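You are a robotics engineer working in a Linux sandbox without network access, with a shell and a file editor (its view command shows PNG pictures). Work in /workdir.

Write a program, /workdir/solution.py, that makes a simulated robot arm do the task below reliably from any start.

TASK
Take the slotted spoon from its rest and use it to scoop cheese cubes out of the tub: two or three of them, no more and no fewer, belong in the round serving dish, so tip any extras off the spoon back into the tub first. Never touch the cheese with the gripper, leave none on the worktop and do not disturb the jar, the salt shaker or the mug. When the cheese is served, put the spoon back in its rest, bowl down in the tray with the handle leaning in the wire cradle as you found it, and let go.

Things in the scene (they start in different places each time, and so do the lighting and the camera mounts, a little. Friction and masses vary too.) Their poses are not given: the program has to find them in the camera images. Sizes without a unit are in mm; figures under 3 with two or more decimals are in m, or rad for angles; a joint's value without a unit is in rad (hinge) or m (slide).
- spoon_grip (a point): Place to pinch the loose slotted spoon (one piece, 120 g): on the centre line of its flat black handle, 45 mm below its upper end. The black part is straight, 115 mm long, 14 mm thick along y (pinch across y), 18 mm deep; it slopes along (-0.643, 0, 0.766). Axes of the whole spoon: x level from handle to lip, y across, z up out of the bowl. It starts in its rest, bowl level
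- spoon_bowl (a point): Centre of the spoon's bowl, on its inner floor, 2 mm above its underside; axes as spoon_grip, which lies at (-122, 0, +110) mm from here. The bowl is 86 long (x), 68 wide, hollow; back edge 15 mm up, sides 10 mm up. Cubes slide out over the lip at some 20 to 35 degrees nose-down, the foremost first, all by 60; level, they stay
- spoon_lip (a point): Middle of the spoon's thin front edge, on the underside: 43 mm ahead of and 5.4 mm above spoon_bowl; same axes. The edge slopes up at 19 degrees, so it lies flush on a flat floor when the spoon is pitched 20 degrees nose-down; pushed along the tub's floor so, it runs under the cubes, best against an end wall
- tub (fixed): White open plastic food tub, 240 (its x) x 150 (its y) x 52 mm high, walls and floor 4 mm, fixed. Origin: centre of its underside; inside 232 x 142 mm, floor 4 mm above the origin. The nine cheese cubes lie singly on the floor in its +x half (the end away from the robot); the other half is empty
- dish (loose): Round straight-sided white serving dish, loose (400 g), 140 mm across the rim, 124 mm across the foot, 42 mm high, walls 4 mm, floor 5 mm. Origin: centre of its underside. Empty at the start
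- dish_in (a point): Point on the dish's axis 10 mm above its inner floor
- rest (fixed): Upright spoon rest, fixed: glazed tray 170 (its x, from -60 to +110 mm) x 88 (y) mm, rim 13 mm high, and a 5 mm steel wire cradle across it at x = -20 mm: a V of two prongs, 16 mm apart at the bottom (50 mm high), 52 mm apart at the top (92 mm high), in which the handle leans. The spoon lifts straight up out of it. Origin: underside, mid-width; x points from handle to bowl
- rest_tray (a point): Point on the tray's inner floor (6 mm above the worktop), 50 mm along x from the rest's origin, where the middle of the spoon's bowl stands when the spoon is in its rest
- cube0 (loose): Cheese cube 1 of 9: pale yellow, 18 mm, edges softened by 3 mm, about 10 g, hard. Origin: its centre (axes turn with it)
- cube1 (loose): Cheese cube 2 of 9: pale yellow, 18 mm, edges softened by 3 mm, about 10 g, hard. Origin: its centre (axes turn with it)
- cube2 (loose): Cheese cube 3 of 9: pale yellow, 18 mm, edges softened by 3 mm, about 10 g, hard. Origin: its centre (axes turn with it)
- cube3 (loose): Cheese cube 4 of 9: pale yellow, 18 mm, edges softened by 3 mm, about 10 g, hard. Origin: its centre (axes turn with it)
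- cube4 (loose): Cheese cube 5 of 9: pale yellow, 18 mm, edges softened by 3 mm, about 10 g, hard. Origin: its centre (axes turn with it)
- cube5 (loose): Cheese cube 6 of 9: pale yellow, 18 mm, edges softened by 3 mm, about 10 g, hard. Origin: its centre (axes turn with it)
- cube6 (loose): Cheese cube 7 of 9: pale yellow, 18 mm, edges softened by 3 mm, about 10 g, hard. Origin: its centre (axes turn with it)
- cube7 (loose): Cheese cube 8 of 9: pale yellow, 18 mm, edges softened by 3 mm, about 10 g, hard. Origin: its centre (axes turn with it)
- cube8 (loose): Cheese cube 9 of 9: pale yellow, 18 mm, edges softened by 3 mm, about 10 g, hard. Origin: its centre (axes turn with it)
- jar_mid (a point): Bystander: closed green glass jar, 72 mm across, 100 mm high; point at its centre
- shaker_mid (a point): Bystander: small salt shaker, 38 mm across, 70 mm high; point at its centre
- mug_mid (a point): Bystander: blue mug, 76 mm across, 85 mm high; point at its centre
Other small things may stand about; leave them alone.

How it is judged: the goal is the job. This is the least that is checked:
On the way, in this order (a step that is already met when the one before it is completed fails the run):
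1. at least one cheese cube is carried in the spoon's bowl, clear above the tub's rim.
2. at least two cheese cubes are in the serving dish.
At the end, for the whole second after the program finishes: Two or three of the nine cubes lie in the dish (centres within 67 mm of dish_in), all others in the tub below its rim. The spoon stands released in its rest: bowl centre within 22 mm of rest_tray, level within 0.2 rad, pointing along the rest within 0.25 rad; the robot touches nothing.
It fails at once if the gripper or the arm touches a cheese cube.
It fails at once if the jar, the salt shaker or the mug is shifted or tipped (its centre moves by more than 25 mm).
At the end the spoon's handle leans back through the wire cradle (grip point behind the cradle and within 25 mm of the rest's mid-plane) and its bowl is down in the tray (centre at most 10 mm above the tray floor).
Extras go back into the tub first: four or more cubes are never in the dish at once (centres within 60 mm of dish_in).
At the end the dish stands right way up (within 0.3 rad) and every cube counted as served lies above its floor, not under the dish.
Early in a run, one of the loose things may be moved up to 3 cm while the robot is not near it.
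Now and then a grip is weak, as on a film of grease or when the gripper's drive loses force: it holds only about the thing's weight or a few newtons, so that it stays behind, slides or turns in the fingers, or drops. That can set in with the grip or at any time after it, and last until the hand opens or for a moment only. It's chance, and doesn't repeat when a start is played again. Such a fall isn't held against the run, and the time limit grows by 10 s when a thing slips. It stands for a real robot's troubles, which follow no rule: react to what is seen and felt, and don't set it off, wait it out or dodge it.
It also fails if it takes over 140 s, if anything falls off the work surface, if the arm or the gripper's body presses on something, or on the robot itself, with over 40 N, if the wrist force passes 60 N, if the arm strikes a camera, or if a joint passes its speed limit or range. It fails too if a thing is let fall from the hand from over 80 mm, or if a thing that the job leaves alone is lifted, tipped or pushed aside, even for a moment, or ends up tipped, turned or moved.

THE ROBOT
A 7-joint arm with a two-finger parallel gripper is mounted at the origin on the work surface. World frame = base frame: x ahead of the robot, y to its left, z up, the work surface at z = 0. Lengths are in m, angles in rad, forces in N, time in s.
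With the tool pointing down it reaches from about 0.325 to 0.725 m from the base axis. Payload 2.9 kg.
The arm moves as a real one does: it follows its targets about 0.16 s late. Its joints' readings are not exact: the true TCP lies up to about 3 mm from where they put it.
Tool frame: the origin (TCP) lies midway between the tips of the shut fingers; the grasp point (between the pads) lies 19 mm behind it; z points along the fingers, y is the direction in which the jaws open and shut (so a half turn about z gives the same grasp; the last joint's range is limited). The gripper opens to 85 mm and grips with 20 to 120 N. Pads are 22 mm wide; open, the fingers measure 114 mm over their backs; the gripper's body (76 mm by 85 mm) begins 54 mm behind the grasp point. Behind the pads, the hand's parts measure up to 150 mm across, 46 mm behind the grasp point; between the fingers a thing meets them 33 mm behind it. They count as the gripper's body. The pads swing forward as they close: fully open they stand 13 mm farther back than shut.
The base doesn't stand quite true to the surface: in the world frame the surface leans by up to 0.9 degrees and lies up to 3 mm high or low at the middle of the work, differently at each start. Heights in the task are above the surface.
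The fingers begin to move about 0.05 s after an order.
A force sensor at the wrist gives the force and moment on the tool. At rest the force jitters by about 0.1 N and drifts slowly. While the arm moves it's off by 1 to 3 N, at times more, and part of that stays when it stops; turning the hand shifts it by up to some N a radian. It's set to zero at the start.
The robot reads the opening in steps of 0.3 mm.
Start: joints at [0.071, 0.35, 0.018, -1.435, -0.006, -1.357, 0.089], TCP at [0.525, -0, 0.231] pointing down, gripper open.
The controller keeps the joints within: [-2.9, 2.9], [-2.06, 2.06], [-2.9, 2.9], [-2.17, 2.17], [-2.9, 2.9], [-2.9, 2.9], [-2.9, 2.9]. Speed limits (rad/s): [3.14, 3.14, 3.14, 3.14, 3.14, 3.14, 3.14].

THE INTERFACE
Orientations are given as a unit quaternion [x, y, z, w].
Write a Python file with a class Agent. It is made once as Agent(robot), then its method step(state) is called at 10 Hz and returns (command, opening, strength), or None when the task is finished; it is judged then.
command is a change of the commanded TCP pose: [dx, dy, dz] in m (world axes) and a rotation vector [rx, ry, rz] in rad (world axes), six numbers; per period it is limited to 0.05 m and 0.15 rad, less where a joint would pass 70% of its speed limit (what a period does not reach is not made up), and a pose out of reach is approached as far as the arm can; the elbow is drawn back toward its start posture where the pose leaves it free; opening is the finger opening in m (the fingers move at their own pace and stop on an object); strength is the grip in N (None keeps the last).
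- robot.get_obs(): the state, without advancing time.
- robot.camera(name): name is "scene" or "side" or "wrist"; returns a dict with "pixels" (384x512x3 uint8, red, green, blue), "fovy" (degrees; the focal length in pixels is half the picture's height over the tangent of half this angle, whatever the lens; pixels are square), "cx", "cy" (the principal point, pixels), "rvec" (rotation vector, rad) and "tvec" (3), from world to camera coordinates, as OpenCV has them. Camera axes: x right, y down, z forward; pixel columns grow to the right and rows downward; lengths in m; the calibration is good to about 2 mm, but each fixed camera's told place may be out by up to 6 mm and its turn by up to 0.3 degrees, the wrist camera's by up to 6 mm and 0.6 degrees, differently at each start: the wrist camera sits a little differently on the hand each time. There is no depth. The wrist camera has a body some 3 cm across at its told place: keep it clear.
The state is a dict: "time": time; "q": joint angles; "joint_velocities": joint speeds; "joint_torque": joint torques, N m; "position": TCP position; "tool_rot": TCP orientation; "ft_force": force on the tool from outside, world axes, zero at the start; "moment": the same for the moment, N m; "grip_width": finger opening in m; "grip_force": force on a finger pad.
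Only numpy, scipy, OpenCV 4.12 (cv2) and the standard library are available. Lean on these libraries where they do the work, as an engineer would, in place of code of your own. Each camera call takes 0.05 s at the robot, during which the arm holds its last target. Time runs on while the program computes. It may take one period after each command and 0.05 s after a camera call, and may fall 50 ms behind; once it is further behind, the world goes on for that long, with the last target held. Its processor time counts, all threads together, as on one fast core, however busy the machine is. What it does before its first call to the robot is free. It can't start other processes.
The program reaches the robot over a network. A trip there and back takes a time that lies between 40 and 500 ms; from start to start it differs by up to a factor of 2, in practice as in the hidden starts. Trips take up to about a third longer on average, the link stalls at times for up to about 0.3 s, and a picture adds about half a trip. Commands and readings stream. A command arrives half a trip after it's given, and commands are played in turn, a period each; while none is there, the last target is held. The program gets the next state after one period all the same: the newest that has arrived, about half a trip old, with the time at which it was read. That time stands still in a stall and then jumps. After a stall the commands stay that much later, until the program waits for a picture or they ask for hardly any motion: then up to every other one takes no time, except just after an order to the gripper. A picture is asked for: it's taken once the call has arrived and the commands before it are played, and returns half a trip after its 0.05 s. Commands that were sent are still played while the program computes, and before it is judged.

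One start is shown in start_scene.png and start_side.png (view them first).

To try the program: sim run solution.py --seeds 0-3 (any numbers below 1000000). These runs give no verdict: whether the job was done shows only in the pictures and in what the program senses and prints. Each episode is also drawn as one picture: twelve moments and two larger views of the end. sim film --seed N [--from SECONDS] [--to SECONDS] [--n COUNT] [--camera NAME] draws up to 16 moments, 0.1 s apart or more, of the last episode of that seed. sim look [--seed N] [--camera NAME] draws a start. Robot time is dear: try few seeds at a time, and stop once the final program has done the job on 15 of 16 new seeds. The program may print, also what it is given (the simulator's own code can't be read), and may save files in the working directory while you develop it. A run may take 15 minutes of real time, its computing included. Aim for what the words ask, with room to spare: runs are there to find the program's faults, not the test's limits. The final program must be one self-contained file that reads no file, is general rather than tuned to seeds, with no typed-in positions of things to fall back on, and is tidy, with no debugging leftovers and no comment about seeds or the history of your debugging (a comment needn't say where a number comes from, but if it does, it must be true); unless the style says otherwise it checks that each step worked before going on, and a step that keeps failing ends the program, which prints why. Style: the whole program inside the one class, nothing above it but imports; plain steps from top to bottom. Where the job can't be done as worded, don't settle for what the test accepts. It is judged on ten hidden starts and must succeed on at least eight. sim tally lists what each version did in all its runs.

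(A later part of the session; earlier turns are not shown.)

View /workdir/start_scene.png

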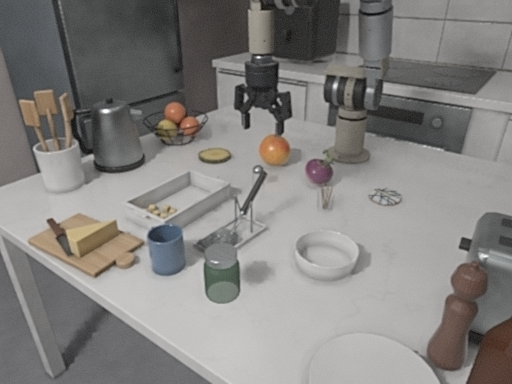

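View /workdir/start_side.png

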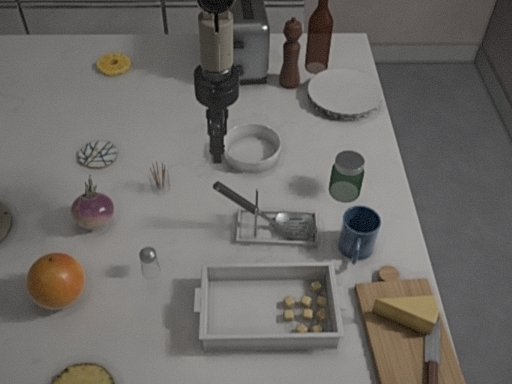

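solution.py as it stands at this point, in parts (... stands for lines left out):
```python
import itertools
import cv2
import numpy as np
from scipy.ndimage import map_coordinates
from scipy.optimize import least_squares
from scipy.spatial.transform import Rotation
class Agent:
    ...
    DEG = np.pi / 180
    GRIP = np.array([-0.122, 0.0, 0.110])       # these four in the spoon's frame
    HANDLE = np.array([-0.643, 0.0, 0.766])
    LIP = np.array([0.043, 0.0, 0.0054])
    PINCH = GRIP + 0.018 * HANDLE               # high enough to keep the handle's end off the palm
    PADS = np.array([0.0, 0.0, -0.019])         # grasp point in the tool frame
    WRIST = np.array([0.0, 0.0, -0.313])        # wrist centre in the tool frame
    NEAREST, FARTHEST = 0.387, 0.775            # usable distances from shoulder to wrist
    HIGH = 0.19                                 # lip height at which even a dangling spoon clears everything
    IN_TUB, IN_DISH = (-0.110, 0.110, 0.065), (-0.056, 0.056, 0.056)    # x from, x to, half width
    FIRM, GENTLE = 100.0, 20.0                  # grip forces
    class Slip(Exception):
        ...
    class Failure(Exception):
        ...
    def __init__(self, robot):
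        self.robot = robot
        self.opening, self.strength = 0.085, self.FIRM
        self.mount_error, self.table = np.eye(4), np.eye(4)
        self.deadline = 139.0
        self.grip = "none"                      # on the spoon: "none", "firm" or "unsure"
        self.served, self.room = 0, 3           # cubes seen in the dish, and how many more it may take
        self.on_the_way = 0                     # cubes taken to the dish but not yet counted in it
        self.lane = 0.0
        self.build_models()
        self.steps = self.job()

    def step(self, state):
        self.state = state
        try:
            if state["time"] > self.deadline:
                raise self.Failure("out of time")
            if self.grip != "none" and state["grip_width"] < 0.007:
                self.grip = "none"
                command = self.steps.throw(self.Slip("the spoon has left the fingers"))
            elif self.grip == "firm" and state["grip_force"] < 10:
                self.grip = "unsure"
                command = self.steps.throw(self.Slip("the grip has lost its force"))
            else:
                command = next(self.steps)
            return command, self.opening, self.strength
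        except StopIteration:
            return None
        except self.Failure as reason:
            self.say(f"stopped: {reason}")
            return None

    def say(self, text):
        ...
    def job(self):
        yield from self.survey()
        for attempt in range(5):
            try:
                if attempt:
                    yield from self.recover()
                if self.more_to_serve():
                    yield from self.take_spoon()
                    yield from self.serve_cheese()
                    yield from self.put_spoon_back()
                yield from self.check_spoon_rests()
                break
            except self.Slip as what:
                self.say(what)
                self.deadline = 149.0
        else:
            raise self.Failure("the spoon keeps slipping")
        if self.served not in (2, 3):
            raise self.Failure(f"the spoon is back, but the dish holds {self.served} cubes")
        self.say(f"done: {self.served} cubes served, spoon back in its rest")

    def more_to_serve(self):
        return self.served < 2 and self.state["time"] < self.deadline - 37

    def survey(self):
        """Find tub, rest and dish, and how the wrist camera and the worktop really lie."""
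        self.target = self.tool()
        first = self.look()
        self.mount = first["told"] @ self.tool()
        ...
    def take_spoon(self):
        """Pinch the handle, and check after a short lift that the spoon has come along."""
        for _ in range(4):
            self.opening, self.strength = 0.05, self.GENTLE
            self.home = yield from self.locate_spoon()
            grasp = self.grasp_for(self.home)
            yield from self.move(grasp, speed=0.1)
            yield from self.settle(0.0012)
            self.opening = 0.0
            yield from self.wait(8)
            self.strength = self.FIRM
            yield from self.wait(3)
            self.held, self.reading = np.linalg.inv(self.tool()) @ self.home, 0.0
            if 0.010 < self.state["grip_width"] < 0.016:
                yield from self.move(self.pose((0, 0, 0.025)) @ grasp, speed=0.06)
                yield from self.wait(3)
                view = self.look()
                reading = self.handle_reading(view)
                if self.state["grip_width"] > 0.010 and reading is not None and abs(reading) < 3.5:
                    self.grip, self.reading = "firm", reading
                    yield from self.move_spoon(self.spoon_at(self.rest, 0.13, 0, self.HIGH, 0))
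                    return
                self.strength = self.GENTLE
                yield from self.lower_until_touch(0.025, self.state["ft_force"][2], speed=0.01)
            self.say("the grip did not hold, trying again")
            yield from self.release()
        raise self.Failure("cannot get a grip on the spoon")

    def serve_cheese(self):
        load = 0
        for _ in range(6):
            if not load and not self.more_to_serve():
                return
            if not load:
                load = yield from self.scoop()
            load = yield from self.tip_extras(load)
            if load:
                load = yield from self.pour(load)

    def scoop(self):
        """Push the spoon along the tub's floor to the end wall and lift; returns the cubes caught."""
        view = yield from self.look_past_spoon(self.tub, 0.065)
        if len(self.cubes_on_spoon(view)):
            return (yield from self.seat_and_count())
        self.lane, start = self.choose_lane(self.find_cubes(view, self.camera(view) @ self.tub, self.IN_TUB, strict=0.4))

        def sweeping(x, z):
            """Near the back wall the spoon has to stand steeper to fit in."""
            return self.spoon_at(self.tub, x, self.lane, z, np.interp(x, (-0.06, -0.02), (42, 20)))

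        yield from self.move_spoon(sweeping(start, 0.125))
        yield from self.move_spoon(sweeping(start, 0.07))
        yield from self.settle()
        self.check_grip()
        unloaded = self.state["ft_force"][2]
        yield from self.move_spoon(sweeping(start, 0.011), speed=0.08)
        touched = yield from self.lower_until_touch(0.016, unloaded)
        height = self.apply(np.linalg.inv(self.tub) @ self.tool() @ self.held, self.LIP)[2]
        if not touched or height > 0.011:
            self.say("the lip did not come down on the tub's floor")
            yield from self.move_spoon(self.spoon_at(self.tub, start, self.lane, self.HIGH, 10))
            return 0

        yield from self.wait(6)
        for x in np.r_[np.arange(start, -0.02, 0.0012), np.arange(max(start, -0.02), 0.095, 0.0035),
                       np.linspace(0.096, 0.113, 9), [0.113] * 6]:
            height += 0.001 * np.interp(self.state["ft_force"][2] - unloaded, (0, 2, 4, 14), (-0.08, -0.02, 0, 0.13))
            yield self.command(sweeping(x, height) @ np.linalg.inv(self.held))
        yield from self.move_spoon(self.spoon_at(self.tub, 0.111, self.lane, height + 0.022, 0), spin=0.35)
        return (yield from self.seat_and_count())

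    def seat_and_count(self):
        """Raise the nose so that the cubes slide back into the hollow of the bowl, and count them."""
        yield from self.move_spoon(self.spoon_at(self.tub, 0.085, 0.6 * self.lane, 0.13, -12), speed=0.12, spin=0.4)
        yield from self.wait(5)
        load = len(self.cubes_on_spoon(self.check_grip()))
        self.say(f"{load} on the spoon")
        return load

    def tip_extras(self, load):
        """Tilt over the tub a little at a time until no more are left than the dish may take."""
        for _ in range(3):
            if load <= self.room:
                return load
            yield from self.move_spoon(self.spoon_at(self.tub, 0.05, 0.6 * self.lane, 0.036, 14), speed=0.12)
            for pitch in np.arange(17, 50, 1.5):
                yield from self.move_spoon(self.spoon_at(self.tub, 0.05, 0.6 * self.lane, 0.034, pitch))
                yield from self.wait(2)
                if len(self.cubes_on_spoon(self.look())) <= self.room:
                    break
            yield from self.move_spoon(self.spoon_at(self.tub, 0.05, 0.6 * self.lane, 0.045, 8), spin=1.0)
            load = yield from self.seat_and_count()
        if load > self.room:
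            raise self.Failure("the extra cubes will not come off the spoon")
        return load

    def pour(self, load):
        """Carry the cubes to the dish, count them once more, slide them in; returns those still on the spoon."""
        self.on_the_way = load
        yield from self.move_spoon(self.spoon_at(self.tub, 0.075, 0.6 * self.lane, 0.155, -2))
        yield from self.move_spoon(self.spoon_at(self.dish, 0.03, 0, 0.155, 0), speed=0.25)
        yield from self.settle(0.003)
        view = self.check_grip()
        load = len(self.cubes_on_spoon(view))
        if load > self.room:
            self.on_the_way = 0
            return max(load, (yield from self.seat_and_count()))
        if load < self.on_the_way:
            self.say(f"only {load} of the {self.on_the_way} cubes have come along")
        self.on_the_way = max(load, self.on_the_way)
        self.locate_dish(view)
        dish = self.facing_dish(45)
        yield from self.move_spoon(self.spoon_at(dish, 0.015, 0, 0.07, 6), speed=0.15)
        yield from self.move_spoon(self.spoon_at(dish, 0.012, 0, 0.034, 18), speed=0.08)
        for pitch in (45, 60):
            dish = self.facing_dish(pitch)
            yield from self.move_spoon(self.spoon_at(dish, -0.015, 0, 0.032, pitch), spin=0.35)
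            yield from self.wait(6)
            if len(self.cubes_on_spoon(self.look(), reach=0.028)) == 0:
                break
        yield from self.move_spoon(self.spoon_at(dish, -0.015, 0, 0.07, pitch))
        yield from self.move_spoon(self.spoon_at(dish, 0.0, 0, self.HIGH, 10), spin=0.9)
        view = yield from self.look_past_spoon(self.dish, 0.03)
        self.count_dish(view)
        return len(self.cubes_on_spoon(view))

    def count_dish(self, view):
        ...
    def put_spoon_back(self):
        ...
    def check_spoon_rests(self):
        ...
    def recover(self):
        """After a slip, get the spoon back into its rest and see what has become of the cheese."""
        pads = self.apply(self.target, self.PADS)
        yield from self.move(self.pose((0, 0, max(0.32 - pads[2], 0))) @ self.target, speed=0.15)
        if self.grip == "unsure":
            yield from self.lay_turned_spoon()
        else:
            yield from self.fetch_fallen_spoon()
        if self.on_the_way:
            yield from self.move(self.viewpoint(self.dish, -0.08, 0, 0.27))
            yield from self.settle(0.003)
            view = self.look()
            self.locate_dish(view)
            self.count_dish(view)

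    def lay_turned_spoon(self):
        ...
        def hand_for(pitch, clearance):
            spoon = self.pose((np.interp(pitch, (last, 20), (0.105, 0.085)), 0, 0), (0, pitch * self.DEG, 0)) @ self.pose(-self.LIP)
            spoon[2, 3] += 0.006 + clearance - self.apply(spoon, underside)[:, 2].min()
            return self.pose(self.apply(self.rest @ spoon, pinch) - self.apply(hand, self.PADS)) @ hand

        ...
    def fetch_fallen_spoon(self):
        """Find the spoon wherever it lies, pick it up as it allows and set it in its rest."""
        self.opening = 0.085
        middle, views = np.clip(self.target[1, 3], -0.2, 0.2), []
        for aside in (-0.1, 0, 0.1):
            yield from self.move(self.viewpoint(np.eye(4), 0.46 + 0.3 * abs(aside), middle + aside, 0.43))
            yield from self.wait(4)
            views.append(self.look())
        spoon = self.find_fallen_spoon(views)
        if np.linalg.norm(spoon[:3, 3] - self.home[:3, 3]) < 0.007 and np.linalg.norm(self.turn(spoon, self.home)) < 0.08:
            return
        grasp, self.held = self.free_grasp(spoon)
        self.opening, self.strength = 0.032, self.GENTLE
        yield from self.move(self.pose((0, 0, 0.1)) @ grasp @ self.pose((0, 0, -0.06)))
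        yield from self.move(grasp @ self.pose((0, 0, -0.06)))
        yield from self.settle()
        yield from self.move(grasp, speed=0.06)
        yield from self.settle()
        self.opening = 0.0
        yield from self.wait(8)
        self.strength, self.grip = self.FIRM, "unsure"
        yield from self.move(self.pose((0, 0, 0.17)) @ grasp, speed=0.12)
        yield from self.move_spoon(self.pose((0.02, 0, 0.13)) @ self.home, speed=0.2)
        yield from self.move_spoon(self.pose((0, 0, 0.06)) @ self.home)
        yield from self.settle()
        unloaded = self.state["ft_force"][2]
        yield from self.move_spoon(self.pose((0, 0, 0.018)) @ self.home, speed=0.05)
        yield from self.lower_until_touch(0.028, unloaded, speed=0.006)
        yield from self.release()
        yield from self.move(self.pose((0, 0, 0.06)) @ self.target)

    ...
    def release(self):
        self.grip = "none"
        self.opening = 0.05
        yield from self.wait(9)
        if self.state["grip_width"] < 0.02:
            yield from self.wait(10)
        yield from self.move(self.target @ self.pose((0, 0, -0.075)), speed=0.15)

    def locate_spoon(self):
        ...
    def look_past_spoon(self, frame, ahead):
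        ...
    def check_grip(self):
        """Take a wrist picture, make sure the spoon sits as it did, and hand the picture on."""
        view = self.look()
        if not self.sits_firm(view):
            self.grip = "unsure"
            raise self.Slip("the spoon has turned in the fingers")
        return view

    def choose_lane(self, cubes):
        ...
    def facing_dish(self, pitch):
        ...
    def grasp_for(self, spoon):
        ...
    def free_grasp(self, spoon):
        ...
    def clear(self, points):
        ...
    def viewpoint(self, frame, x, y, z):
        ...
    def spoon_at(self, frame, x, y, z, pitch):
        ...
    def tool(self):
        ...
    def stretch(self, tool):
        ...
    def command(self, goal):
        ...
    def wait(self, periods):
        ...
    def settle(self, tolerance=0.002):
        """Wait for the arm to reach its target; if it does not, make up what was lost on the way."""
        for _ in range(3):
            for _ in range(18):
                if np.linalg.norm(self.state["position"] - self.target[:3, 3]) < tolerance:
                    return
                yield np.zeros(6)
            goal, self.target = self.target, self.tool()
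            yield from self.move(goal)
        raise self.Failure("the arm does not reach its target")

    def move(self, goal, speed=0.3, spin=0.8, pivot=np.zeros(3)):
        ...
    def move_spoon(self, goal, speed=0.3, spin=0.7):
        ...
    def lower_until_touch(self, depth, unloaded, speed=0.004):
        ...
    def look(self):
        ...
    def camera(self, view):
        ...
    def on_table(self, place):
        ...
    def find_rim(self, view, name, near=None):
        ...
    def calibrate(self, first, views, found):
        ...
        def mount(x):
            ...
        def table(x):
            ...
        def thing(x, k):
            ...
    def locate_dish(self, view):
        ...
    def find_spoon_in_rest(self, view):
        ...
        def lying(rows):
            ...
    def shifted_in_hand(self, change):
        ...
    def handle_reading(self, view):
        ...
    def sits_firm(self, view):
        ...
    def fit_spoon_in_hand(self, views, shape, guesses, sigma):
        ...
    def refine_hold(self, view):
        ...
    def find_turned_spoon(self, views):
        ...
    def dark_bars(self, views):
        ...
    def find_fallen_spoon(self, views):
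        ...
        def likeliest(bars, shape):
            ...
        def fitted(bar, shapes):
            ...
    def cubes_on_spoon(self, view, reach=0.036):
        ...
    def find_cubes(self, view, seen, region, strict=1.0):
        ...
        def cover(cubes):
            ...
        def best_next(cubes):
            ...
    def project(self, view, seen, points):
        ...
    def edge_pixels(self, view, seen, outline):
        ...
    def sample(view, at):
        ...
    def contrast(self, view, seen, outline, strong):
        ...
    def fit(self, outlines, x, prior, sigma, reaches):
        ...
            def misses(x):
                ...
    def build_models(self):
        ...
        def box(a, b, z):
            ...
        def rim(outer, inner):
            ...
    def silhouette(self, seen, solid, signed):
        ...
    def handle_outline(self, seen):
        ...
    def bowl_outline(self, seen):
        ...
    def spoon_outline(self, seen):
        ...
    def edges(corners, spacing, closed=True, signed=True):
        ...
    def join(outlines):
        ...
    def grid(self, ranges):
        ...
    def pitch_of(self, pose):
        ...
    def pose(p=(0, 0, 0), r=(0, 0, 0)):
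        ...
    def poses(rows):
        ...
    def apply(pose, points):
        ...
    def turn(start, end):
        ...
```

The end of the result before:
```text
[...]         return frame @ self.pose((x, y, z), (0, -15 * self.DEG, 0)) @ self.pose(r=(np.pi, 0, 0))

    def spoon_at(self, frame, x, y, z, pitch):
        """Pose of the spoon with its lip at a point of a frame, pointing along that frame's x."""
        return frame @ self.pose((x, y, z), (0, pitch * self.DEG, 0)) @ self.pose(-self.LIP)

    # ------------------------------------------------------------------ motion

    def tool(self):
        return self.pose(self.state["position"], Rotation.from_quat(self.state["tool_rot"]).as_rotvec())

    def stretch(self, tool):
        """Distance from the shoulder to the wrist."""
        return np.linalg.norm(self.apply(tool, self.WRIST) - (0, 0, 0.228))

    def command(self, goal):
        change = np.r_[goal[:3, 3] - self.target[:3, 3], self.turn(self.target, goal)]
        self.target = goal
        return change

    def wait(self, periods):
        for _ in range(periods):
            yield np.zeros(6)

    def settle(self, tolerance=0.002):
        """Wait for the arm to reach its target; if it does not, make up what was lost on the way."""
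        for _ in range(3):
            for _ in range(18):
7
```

```bash
cd /workdir; python3 - <<'E'
s=open('solution.py').read()
def sub(a,b,new):
    global s
    i=s.index(a);j=s.index(b,i);s=s[:i]+new+s[j:]
def rep(a,b):
    global s
    assert s.count(a)==1,(a,s.count(a));s=s.replace(a,b)
rep("""        self.grip = "none"                      # on the spoon: "none", "firm" or "unsure"
""","        self.holding = False\n")
sub("""            if self.grip != "none" and""","""            else:
                command = next""","""            if self.holding and state["grip_width"] < 0.007:
                self.holding = False
                command = self.steps.throw(self.Slip("the spoon has left the fingers"))
""")
rep('self.grip, self.reading = "firm", reading',"self.holding, self.reading = True, reading")
rep('        if self.grip == "unsure":\n',"        if self.holding:\n")
rep('self.strength, self.grip = self.FIRM, "unsure"',"self.strength, self.holding = self.FIRM, True")
rep('        self.grip = "none"\n',"        self.holding = False\n")
rep("""        if not self.sits_firm(view):
            self.grip = "unsure"
""","""        if self.state["grip_force"] < 10:
            raise self.Slip("the grip has lost its force")
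        if not self.sits_firm(view):
""")
rep("""            yield from self.move(grasp, speed=0.1)
""","""            yield from self.move(grasp @ self.pose((0, 0, -0.08)))
            yield from self.move(grasp, speed=0.1)
""")
rep("""        if len(self.cubes_on_spoon(view)):
            return (yield from self.seat_and_count())
        self.lane, start = self.choose_lane(self.find_cubes(view, self.camera(view) @ self.tub, self.IN_TUB, strict=0.4))
""","""        load = yield from self.leftovers(view)
        if load:
            return load
        cubes = self.find_cubes(view, self.camera(view) @ self.tub, self.IN_TUB, strict=0.4)
        self.lane, start = self.choose_lane(cubes)
""")
rep("""        return len(self.cubes_on_spoon(view))

""","""        return (yield from self.leftovers(view))

""")
rep("    def tip_extras(",'''    def leftovers(self, view):
        """Cubes still on a spoon that should be empty; if there seem to be any, they are counted over the tub."""
        if len(self.cubes_on_spoon(view)) == 0:
            return 0
        return (yield from self.seat_and_count())

    def tip_extras(''')
rep('"""Raise the nose so that the cubes','"""Over the tub, raise the nose so that the cubes')
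rep("slide back into the hollow of the bowl, and count them.","slide back into the bowl, and count them.")
rep("""        for _ in range(6):
            if not load and not self.more_to_serve():
                return
            if not load:
                load""","""        for _ in range(6):
            if not load:
                if not self.more_to_serve():
                    return
                load""")
rep("    def more_to_serve(self):\n",'    def more_to_serve(self):\n        """Whether the dish is short of cubes and there is time for another scoop."""\n')
rep("                self.deadline = 149.0\n","                self.deadline = 149.0           # a slip adds 10 s to the time limit\n")
rep("""            spoon = self.pose((np.interp(pitch, (last, 20), (0.105, 0.085)), 0, 0), (0, pitch * self.DEG, 0)) @ self.pose(-self.LIP)
""","""            spoon = self.spoon_at(np.eye(4), np.interp(pitch, (last, 20), (0.105, 0.085)), 0, 0, pitch)
""")
rep("""        yield from self.wait(9)
        if self.state["grip_width"] < 0.02:
            yield from self.wait(10)
""","""        for _ in range(3):
            yield from self.wait(9)
            if self.state["grip_width"] > 0.02:
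                break
        else:
            raise self.Failure("the fingers do not open")
""")
open('solution.py','w').write(s)
E
sed -n '/# -* finding things/,$p' solution.py; awk 'length>120{print FILENAME":"NR": "length}' solution.py
```

```text
    # ------------------------------------------------------------------ finding things

    def look(self):
        shot = self.robot.camera("wrist")
        focal = shot["pixels"].shape[0] / 2 / np.tan(shot["fovy"] * self.DEG / 2)
        grey = cv2.cvtColor(shot["pixels"], cv2.COLOR_RGB2GRAY).astype(np.float32)
        return {"rgb": shot["pixels"], "grey": cv2.GaussianBlur(grey, (0, 0), 0.7),
                "K": np.array([[focal, 0, shot["cx"]], [0, focal, shot["cy"]], [0, 0, 1]]),
                "told": self.pose(shot["tvec"], shot["rvec"]),
                "rows": 255}                    # the fingers are in the way below this row

    def camera(self, view):
        return self.mount_error @ view["told"]

    def on_table(self, place):
        return self.table @ self.pose((place[0], place[1], 0), (0, 0, place[2]))

    def find_rim(self, view, name, near=None):
        """Rough (x, y, yaw) of a rim, by matching edge directions in a plan view of the work area."""
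        points, along, _ = self.rims[name]
        cell, x_max, y_max = 0.002, 0.80, 0.42
        plane = (self.camera(view) @ self.table @ self.pose((0, 0, points[0, 2])))[:3, [0, 1, 3]]
        warp = view["K"] @ plane @ [[0, -cell, x_max], [-cell, 0, y_max], [0, 0, 1]]
        plan = cv2.warpPerspective(view["grey"], warp, (420, 220), flags=cv2.INTER_LINEAR | cv2.WARP_INVERSE_MAP,
                                   borderMode=cv2.BORDER_REPLICATE)
        slope = -np.dstack(np.gradient(plan))
        slope /= np.linalg.norm(slope, axis=2, keepdims=True) + 3
        places = np.dstack(np.meshgrid(x_max - cell * np.arange(220), y_max - cell * np.arange(420), indexing="ij"))
        allowed = None if near is None else (np.linalg.norm(places - near, axis=2) < 0.05).astype(np.uint8)
        best, place = 0.2, None
        for yaw in [0.0] if name == "dish" else np.arange(-30, 31, 2) * self.DEG:
            turn = self.pose(r=(0, 0, yaw))
            cells = np.rint(75 - self.apply(turn, points)[:, :2] / cell).astype(int)
            tangent = self.apply(turn, along)
            kernel = np.zeros((151, 151, 2), np.float32)
            kernel[cells[:, 0], cells[:, 1]] = np.c_[tangent[:, 1], -tangent[:, 0]] / len(points)
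            match = sum(cv2.filter2D(slope[..., k], -1, kernel[..., k], borderType=cv2.BORDER_CONSTANT) for k in (0, 1))
            _, score, _, (column, row) = cv2.minMaxLoc(match, allowed)
            if score > best:
                best, place = score, np.r_[places[row, column], yaw]
        return place

    def calibrate(self, first, views, found):
        """Fit camera mount, worktop, tub and rest together to the finger pads and the rims."""
        def mount(x):
            return self.pose(x[:3], x[3:6])

        def table(x):
            return self.pose((0.55, 0, x[6]), (x[7], x[8], 0)) @ self.pose((-0.55, 0, 0))

        def thing(x, k):
            return table(x) @ self.pose((x[9 + 3 * k], x[10 + 3 * k], 0), (0, 0, x[11 + 3 * k]))

        fingers = dict(first, rows=380)
        shifts = self.grid(np.s_[-10:11, -10:11, -9:10:3, :1, :1, :1])
        shift = shifts[self.contrast(fingers, self.poses(shifts) @ self.mount, self.pads, 50).argmax()]
        outlines = [(fingers, lambda x: mount(x) @ self.mount, lambda _: self.pads)]
        outlines += [(view, lambda x, view=view, k=k: mount(x) @ view["told"] @ thing(x, k), lambda _, name=name: self.rims[name])
                     for k, name in enumerate(("tub", "rest")) for view in views]
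        prior = np.r_[np.zeros(9), found["tub"], found["rest"]]
        sigma = np.r_[[0.004] * 3, [0.008] * 3, 0.003, 0.008, 0.008, [0.05, 0.05, 0.2] * 2]
        moved = -(views[0]["told"][:3, :3].T @ shift[:3])[:2]
        x, share = self.fit(outlines, prior + np.r_[shift, 0, 0, 0, moved, 0, moved, 0], prior, sigma, (5, 3, 2))
        if min(share[0], share[1:4].max(), share[4:].max()) < 0.55:
            return False
        self.mount_error, self.table = mount(x), table(x)
        self.tub, self.rest = thing(x, 0), thing(x, 1) @ self.pose((-0.025, 0, 0))
        self.dish = self.on_table(found["dish"])
        self.home = self.rest @ self.pose((0.062, 0, 0.008), (0, -6 * self.DEG, 0))     # until the spoon is seen close up
        return True

    def locate_dish(self, view):
        """The dish is loose, so it is looked for afresh around where it last stood."""
        place = self.find_rim(view, "dish", self.dish[:2, 3])
        if place is None:
            raise self.Failure("the dish is no longer to be seen")
        self.dish = self.on_table(place)

    def find_spoon_in_rest(self, view):
        """Fit the outline; leaning in the cradle, the spoon lifts its nose as it slides forward."""
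        def lying(rows):
            return self.rest @ self.poses(rows + (0.05, 0, 0.008, 0, 0, 0) + np.outer(rows[:, 0], (0, 0, 0, 0, -8.2, 0)))

        eye = self.camera(view)
        guesses = self.grid(np.s_[-14:21:1.5, -6:7:2, :1, :1, -2:3:1, -8:9:1])
        score = self.contrast(view, eye @ lying(guesses), self.spoon_outline(eye @ lying(np.zeros((1, 6)))[0]), 50)
        outlines = [(view, lambda x: eye @ lying(x[None])[0], shape) for shape in (self.handle_outline, self.bowl_outline)]
        x, share = self.fit(outlines, guesses[score.argmax()], np.zeros(6), np.r_[0.02, 0.003, 0.001, 0.02, 0.02, 0.04], (4, 3, 2))
        return lying(x[None])[0] if share[0] > 0.6 else None

    def shifted_in_hand(self, change):
        """The spoon's pose in the tool frame after a shift and a turn about the grasp point."""
        pivot = self.pose(self.apply(np.linalg.inv(self.held), self.PADS))
        return self.held @ pivot @ change @ np.linalg.inv(pivot)

    def handle_reading(self, view):
        """Turn in the fingers, in degrees, that puts the black handle's lower end where it is seen, or None."""
        turns = self.grid(np.s_[:1, :1, :1, :1, -9:9:0.1, :1])
        seen = self.mount_error @ self.mount @ self.shifted_in_hand(self.poses(turns))
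        end = self.GRIP - 0.069 * self.HANDLE + 0.007 * np.cross((0, 1, 0), self.HANDLE)
        at = self.project(view, seen, end + np.outer(np.arange(-5, 6), (0, 0.001, 0)))
        beyond, on = (np.mean([self.sample(view, at + (0, way * rows)) for rows in (1, 2, 4)], axis=(0, 2)) for way in (-1, 1))
        k = np.argmax(beyond / (on + 10))
        outline = self.handle_outline(seen[k])
        lower_part = (outline[0] - self.GRIP) @ self.HANDLE < -0.035
        sides = self.contrast(view, seen[k], [column[lower_part] for column in outline], 15)
        return turns[k, 4] / self.DEG if beyond[k] > 1.15 * on[k] and sides > 0.65 else None

    def sits_firm(self, view):
        """Whether the spoon is still where it was in the hand; a small turn is taken into its pose."""
        reading = self.handle_reading(view)
        if reading is None or abs(reading - self.reading) > 4.5:
            return False
        self.held = self.shifted_in_hand(self.pose(r=(0, (reading - self.reading) * self.DEG, 0)))
        return True

    def fit_spoon_in_hand(self, views, shape, guesses, sigma):
        """Correct the spoon's pose in the hand from an outline of it, starting from the likeliest guess."""
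        eye = self.mount_error @ self.mount
        seen = eye @ self.shifted_in_hand(self.poses(guesses))
        guess = guesses[sum(self.contrast(view, seen, shape(eye @ self.held), 30) for view in views).argmax()]
        outlines = [(view, lambda x: eye @ self.shifted_in_hand(self.pose(x[:3], x[3:])), shape) for view in views]
        x, share = self.fit(outlines, guess, guess, sigma, (3, 2))
        self.held = self.shifted_in_hand(self.pose(x[:3], x[3:]))
        return share.mean()

    def refine_hold(self, view):
        hand_at_home = self.home @ np.linalg.inv(self.held)
        guesses = self.grid(np.s_[:1, :1, :1, :1, -3:3.1:0.2, :1])
        self.fit_spoon_in_hand([view], self.spoon_outline, guesses, np.r_[0.0005, 0.0005, 0.0002, 0.005, 0.01, 0.005])
        self.home = hand_at_home @ self.held
        self.reading = self.handle_reading(view) or 0.0

    def find_turned_spoon(self, views):
        """Search every way the spoon can turn and slide between the pads."""
        guesses = self.grid(np.s_[:1, -3:4:1.5, -24:13:4, :1, -20:75:0.4, :1])
        guesses[:, 0] = guesses[:, 2] * self.HANDLE[0] / self.HANDLE[2]
        guesses[:, :3] = Rotation.from_rotvec(guesses[:, 3:]).apply(guesses[:, :3])
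        if self.fit_spoon_in_hand(views, self.bowl_outline, guesses, np.r_[0.003, 0.001, 0.003, 0.01, 0.03, 0.01]) < 0.4:
            raise self.Failure("cannot see how the spoon hangs in the fingers")

    def dark_bars(self, views):
        """Centres and directions of handle-sized bars in space that are dark in every view, best first."""
        cell, corner = 0.004, np.array([0.32, -0.44, 0.004])
        voxels = corner + cell * np.moveaxis(np.mgrid[:110, :220, :38], 0, -1)
        dark = np.inf
        for view in views:
            matt = cv2.morphologyEx(view["grey"], cv2.MORPH_OPEN, np.ones((7, 7)))
            depth = cv2.GaussianBlur(1 - matt / cv2.morphologyEx(matt, cv2.MORPH_CLOSE, np.ones((21, 21))), (0, 0), 2)
            depth[view["rows"]:] = 0
            at = self.project(view, self.camera(view), voxels.reshape(110, -1, 3)).astype(np.float32)
            dark = np.minimum(dark, cv2.remap(depth, at, None, cv2.INTER_LINEAR).reshape(voxels.shape[:3]))
        centres = voxels.reshape(-1, 3)[np.argsort(-dark, axis=None)[:4000:8]]
        heading, slope = (np.mgrid[0:360:8, 0:57:8].reshape(2, -1) * self.DEG)
        ways = np.c_[np.cos(heading) * np.cos(slope), np.sin(heading) * np.cos(slope), np.sin(slope)]
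        bars = centres[:, None, None] + ways[:, None] * np.linspace(-0.05, 0.05, 9)[:, None]
        score = map_coordinates(dark, np.moveaxis((bars - corner) / cell, -1, 0), order=1).mean(-1)
        for _ in range(4):
            k, way = np.unravel_index(score.argmax(), score.shape)
            yield centres[k], ways[way]
            score[np.linalg.norm(centres - centres[k], axis=1) < 0.03] = 0

    def find_fallen_spoon(self, views):
        """Fit the handle to a dark bar, then turn the spoon about it until the bowl fits too."""
        bar_to_spoon = np.linalg.inv(self.pose(self.GRIP - 0.013 * self.HANDLE, (0, -40 * self.DEG, 0)))

        def likeliest(bars, shape):
            spoons = bars @ bar_to_spoon
            score = sum(self.contrast(view, self.camera(view) @ spoons, shape(self.camera(view) @ spoons[len(bars) // 2]), 30)
                        for view in views)
            return bars[score.argmax()]

        def fitted(bar, shapes):
            outlines = [(view, lambda x, view=view: self.camera(view) @ bar @ self.pose(x[:3], x[3:]) @ bar_to_spoon, shape)
                        for shape in shapes for view in views]
            x, share = self.fit(outlines, np.zeros(6), np.zeros(6), np.repeat((0.01, 0.1), 3), (6, 4, 2))
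            return bar @ self.pose(x[:3], x[3:]), share.reshape(len(shapes), -1).mean(1)

        nearby = self.poses(self.grid(np.s_[-21:22:3, -21:22:3, :1, -15:16:5, -15:16:5, :1]))
        rolls = [self.poses(self.grid(np.s_[:1, :1, -12:13:2, :1, :1, roll:roll + 90:3])) for roll in range(0, 360, 90)]
        for centre, way in self.dark_bars(views):
            bar = self.pose(centre, Rotation.align_vectors([way], [(0, 0, 1)])[0].as_rotvec())
            bar, _ = fitted(likeliest(bar @ nearby, self.handle_outline), [self.handle_outline])
            fits = [fitted(likeliest(bar @ self.pose(r=(0, end, 0)) @ quarter, lambda _: self.bowl_rim),
                           [self.handle_outline, self.bowl_outline]) for end in (0, np.pi) for quarter in rolls]
            bar, share = max(fits, key=lambda fit: fit[1].sum())
            if share[0] > 0.65 and share[1] > 0.45:
                return bar @ bar_to_spoon
        raise self.Failure("the spoon has fallen and is not to be seen")

    def cubes_on_spoon(self, view, reach=0.036):
        return self.find_cubes(view, self.mount_error @ self.mount @ self.held, (-0.034, reach, 0.026))

    def find_cubes(self, view, seen, region, strict=1.0):
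        """Centres of the fewest cubes whose outlines explain the yellow in a region.

        The lower `strict` is, the more of a cube may be hidden.
        """
        rgb = cv2.GaussianBlur(view["rgb"].astype(np.float32), (0, 0), 0.8)
        yellow = rgb[..., :2].min(2) - rgb[..., 2] > 0.09 * rgb.mean(2) + 6
        cell, margin, height = 0.0015, 12, 0.013
        x, y = (np.arange(low - margin * cell, high + margin * cell, cell) for low, high in (region[:2], (-region[2], region[2])))
        plane = np.dstack([*np.meshgrid(x, y, indexing="ij"), np.full((len(x), len(y)), height)])
        at = self.project(view, seen, plane).astype(np.float32)
        evidence = cv2.remap(np.where(yellow, 1, -strict).astype(np.float32), at, None, cv2.INTER_LINEAR)
        if evidence.max() <= 0:
            return np.zeros((0, 2))

        ray = plane[evidence > 0].mean(0) - np.linalg.inv(seen)[:3, 3]
        stamps = []
        for yaw in np.arange(0, 90, 15) * self.DEG:
            corners = self.apply(self.pose(r=(0, 0, yaw)), self.cube_solid)
            shadow = (corners - corners[:, 2:] * ray / ray[2])[:, 1::-1] / cell + margin
            fine = cv2.fillConvexPoly(np.zeros((8 * (2 * margin + 1),) * 2, np.float32),
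                                      cv2.convexHull(np.rint(8 * shadow + 3.5).astype(np.int32)), 1.0)
            stamps.append(cv2.resize(fine, None, fx=1 / 8, fy=1 / 8, interpolation=cv2.INTER_AREA))

        def cover(cubes):
            covered = np.zeros_like(evidence)
            for k, row, column in cubes:
                patch = covered[row:row + 2 * margin + 1, column:column + 2 * margin + 1]
                np.maximum(patch, stamps[k], out=patch)
            return covered

        def best_next(cubes):
            rest = np.minimum(evidence, evidence * (1 - cover(cubes)))
            gain = np.array([cv2.matchTemplate(rest, stamp, cv2.TM_CCORR) for stamp in stamps])
            return np.unravel_index(gain.argmax(), gain.shape)

        cubes, explained = [], 0.0
        while len(cubes) < 9:
            trial = cubes + [best_next(cubes)]
            for _ in range(2 * len(trial)):
                trial = trial[1:] + [best_next(trial[1:])]
            total = (evidence * cover(trial)).sum() / stamps[0].sum()
            if total - explained < 0.3:
                break
            cubes, explained = trial, total
        return np.array([plane[row + margin, column + margin, :2] for _, row, column in cubes]).reshape(-1, 2)

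    # ------------------------------------------------------------------ edge fitting

    def project(self, view, seen, points):
        pixels = self.apply(seen, points) @ view["K"].T
        return pixels[..., :2] / pixels[..., 2:]

    def edge_pixels(self, view, seen, outline):
        """Where an outline's points fall in the picture, their normals towards the bright side, and which show."""
        points, along, _ = outline
        at = self.project(view, seen, points)
        ahead = self.project(view, seen, points + 0.0005 * along) - at
        normal = ahead[..., ::-1] * (-1, 1) / (np.linalg.norm(ahead, axis=-1, keepdims=True) + 1e-9)
        return at, normal, ((at > 3) & (at < (view["grey"].shape[1] - 4, view["rows"]))).all(-1)

    @staticmethod
    def sample(view, at):
        return map_coordinates(view["grey"], (at[..., 1], at[..., 0]), order=1, mode="nearest")

    def contrast(self, view, seen, outline, strong):
        """How well an outline lies on edges of the picture, for each of many poses."""
        at, normal, visible = self.edge_pixels(view, seen, outline)
        rise = self.sample(view, at + 2 * normal) - self.sample(view, at - 2 * normal)
        return (np.tanh(np.where(outline[2], rise, np.abs(rise)) / strong) * visible).mean(-1)

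    def fit(self, outlines, x, prior, sigma, reaches):
        """Pull outlines (view, pose from x, shape from pose) onto edges within ever fewer pixels.

        Returns the parameters and, for each outline, the share of it that lies on an edge.
        """
        for reach in reaches:
            matches, totals = [], []
            offsets = np.arange(-reach - 1, reach + 1.1, 0.5)
            for view, seen, shape in outlines:
                points, _, signed = outline = shape(seen(x))
                at, normal, visible = self.edge_pixels(view, seen(x), outline)
                profile = self.sample(view, at[:, None] + offsets[:, None] * normal[:, None])
                rise = profile[:, 4:] - profile[:, :-4]
                rise = np.where(signed[:, None], rise, np.abs(rise))
                peak = rise.argmax(1)
                good = np.flatnonzero(visible & (rise.max(1) > 5) & (peak > 0) & (peak < rise.shape[1] - 1))
                a, b, c = (rise[good, peak[good] + k] for k in (-1, 0, 1))
                offset = offsets[2:-2][peak[good]] + 0.25 * (a - c) / np.minimum(a - 2 * b + c, -1e-6)
                matches.append((view, seen, points[good], normal[good], at[good] + offset[:, None] * normal[good]))
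                totals.append(max(visible.sum(), len(points) / 3))

            def misses(x):
                return [((self.project(view, seen(x), points) - edge) * normal).sum(1)
                        for view, seen, points, normal, edge in matches]

            for _ in range(2):
                weight = 0.7 / np.sqrt(1 + (np.concatenate(misses(x)) / (0.3 * reach)) ** 2)
                x = x + sigma * least_squares(
                    lambda d: np.r_[weight * np.concatenate(misses(x + sigma * d)), (x - prior) / sigma + d],
                    np.zeros(len(x)), max_nfev=4).x
        return x, np.array([(np.abs(miss) < 1.2).sum() / total for miss, total in zip(misses(x), totals)])

    # ------------------------------------------------------------------ shapes and poses

    def build_models(self):
        """An outline is points, their tangents, and whether the left side is known to be the darker."""
        def box(a, b, z):
            return np.array([[a, b, z], [-a, b, z], [-a, -b, z], [a, -b, z]])

        def rim(outer, inner):
            return self.join([self.edges(outer[::-1], 0.008), self.edges(inner, 0.008)])

        angle = np.arange(48) * np.pi / 24
        cos, sin = np.cos(angle), np.sin(angle)
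        self.rims = {"tub": rim(box(0.125, 0.080, 0.052), box(0.116, 0.071, 0.052)),
                     "rest": rim(box(0.085, 0.044, 0.013), box(0.0805, 0.0395, 0.013)),
                     "dish": rim(*(np.c_[r * cos, r * sin, np.full(48, 0.042)] for r in (0.070, 0.066)))}
        pad = np.array([[10, 50, -13], [10, 43.5, -13], [-10, 43.5, -13], [-10, 43.5, -38]]) / 1000
        self.pads = self.join([self.edges(side, 0.0015, closed=False) for side in (pad, pad[::-1] * (1, -1, 1))])
        u, v = (np.sign(t) * np.abs(t) ** (2 / 2.8) for t in (cos, sin))
        self.bowl_solid = np.c_[0.043 * u, 0.034 * v, 0.010 - 0.0045 * u]
        self.bowl_rim = self.edges(self.bowl_solid, 0.005, signed=False)
        across = np.cross((0, 1, 0), self.HANDLE)
        section = [(a * y, b * z) for a in (-1, 1) for b in (-1, 1) for y, z in ((0.0065, 0.005), (0.004, 0.0085))]
        self.handle_solid = np.array([self.GRIP + s * self.HANDLE + (0, y, 0) + z * across
                                      for s in (-0.069, 0.043) for y, z in section])
        signs = np.array([(a, b, c) for a in (-1, 1) for b in (-1, 1) for c in (-1, 1)])
        self.cube_solid = np.vstack([signs * np.roll((0.0086, 0.0062, 0.0062), k) for k in range(3)])

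    def silhouette(self, seen, solid, signed):
        local = self.apply(seen, solid)
        hull = cv2.convexHull((1000 * local[:, :2] / local[:, 2:]).astype(np.float32), returnPoints=False)[:, 0]
        return self.edges(solid[hull[::-1]], 0.005, signed=signed)

    def handle_outline(self, seen):
        return self.silhouette(seen, self.handle_solid, True)

    def bowl_outline(self, seen):
        return self.silhouette(seen, self.bowl_solid, False)

    def spoon_outline(self, seen):
        return self.join([self.handle_outline(seen), self.bowl_outline(seen)])

    @staticmethod
    def edges(corners, spacing, closed=True, signed=True):
        points, along = [], []
        for a, b in zip(corners if closed else corners[:-1], np.roll(corners, -1, 0)):
            length = np.linalg.norm(b - a)
            count = max(1, round(length / spacing))
            points += [a + (b - a) * (k + 0.5) / count for k in range(count)]
            along += [(b - a) / length] * count
        return np.array(points), np.array(along), np.full(len(points), signed)

    @staticmethod
    def join(outlines):
        return tuple(np.concatenate(column) for column in zip(*outlines))

    def grid(self, ranges):
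        """All combinations of three shifts, given in mm, and three turns, given in degrees."""
        return np.mgrid[ranges].reshape(6, -1).T * np.repeat((0.001, self.DEG), 3)

    def pitch_of(self, pose):
        return np.arctan2(-pose[2, 0], pose[0, 0]) / self.DEG

    @staticmethod
    def pose(p=(0, 0, 0), r=(0, 0, 0)):
        matrix = np.eye(4)
        matrix[:3, :3], matrix[:3, 3] = cv2.Rodrigues(np.array(r, float))[0], p
        return matrix

    @staticmethod
    def poses(rows):
        matrices = np.tile(np.eye(4), (len(rows), 1, 1))
        matrices[:, :3, :3], matrices[:, :3, 3] = Rotation.from_rotvec(rows[:, 3:]).as_matrix(), rows[:, :3]
        return matrices

    @staticmethod
    def apply(pose, points):
        shift = pose[:3, 3] if pose.ndim == 2 else pose[:, None, :3, 3]
        return points @ np.swapaxes(pose[..., :3, :3], -1, -2) + shift

    @staticmethod
    def turn(start, end):
        return Rotation.from_matrix(end[:3, :3] @ start[:3, :3].T).as_rotvec()
solution.py:330: 122
solution.py:429: 126
solution.py:498: 122
solution.py:575: 130
solution.py:586: 122
solution.py:599: 121
solution.py:604: 123
solution.py:605: 131
solution.py:619: 127
solution.py:656: 121
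solution.py:686: 126
solution.py:691: 124
solution.py:719: 130
```

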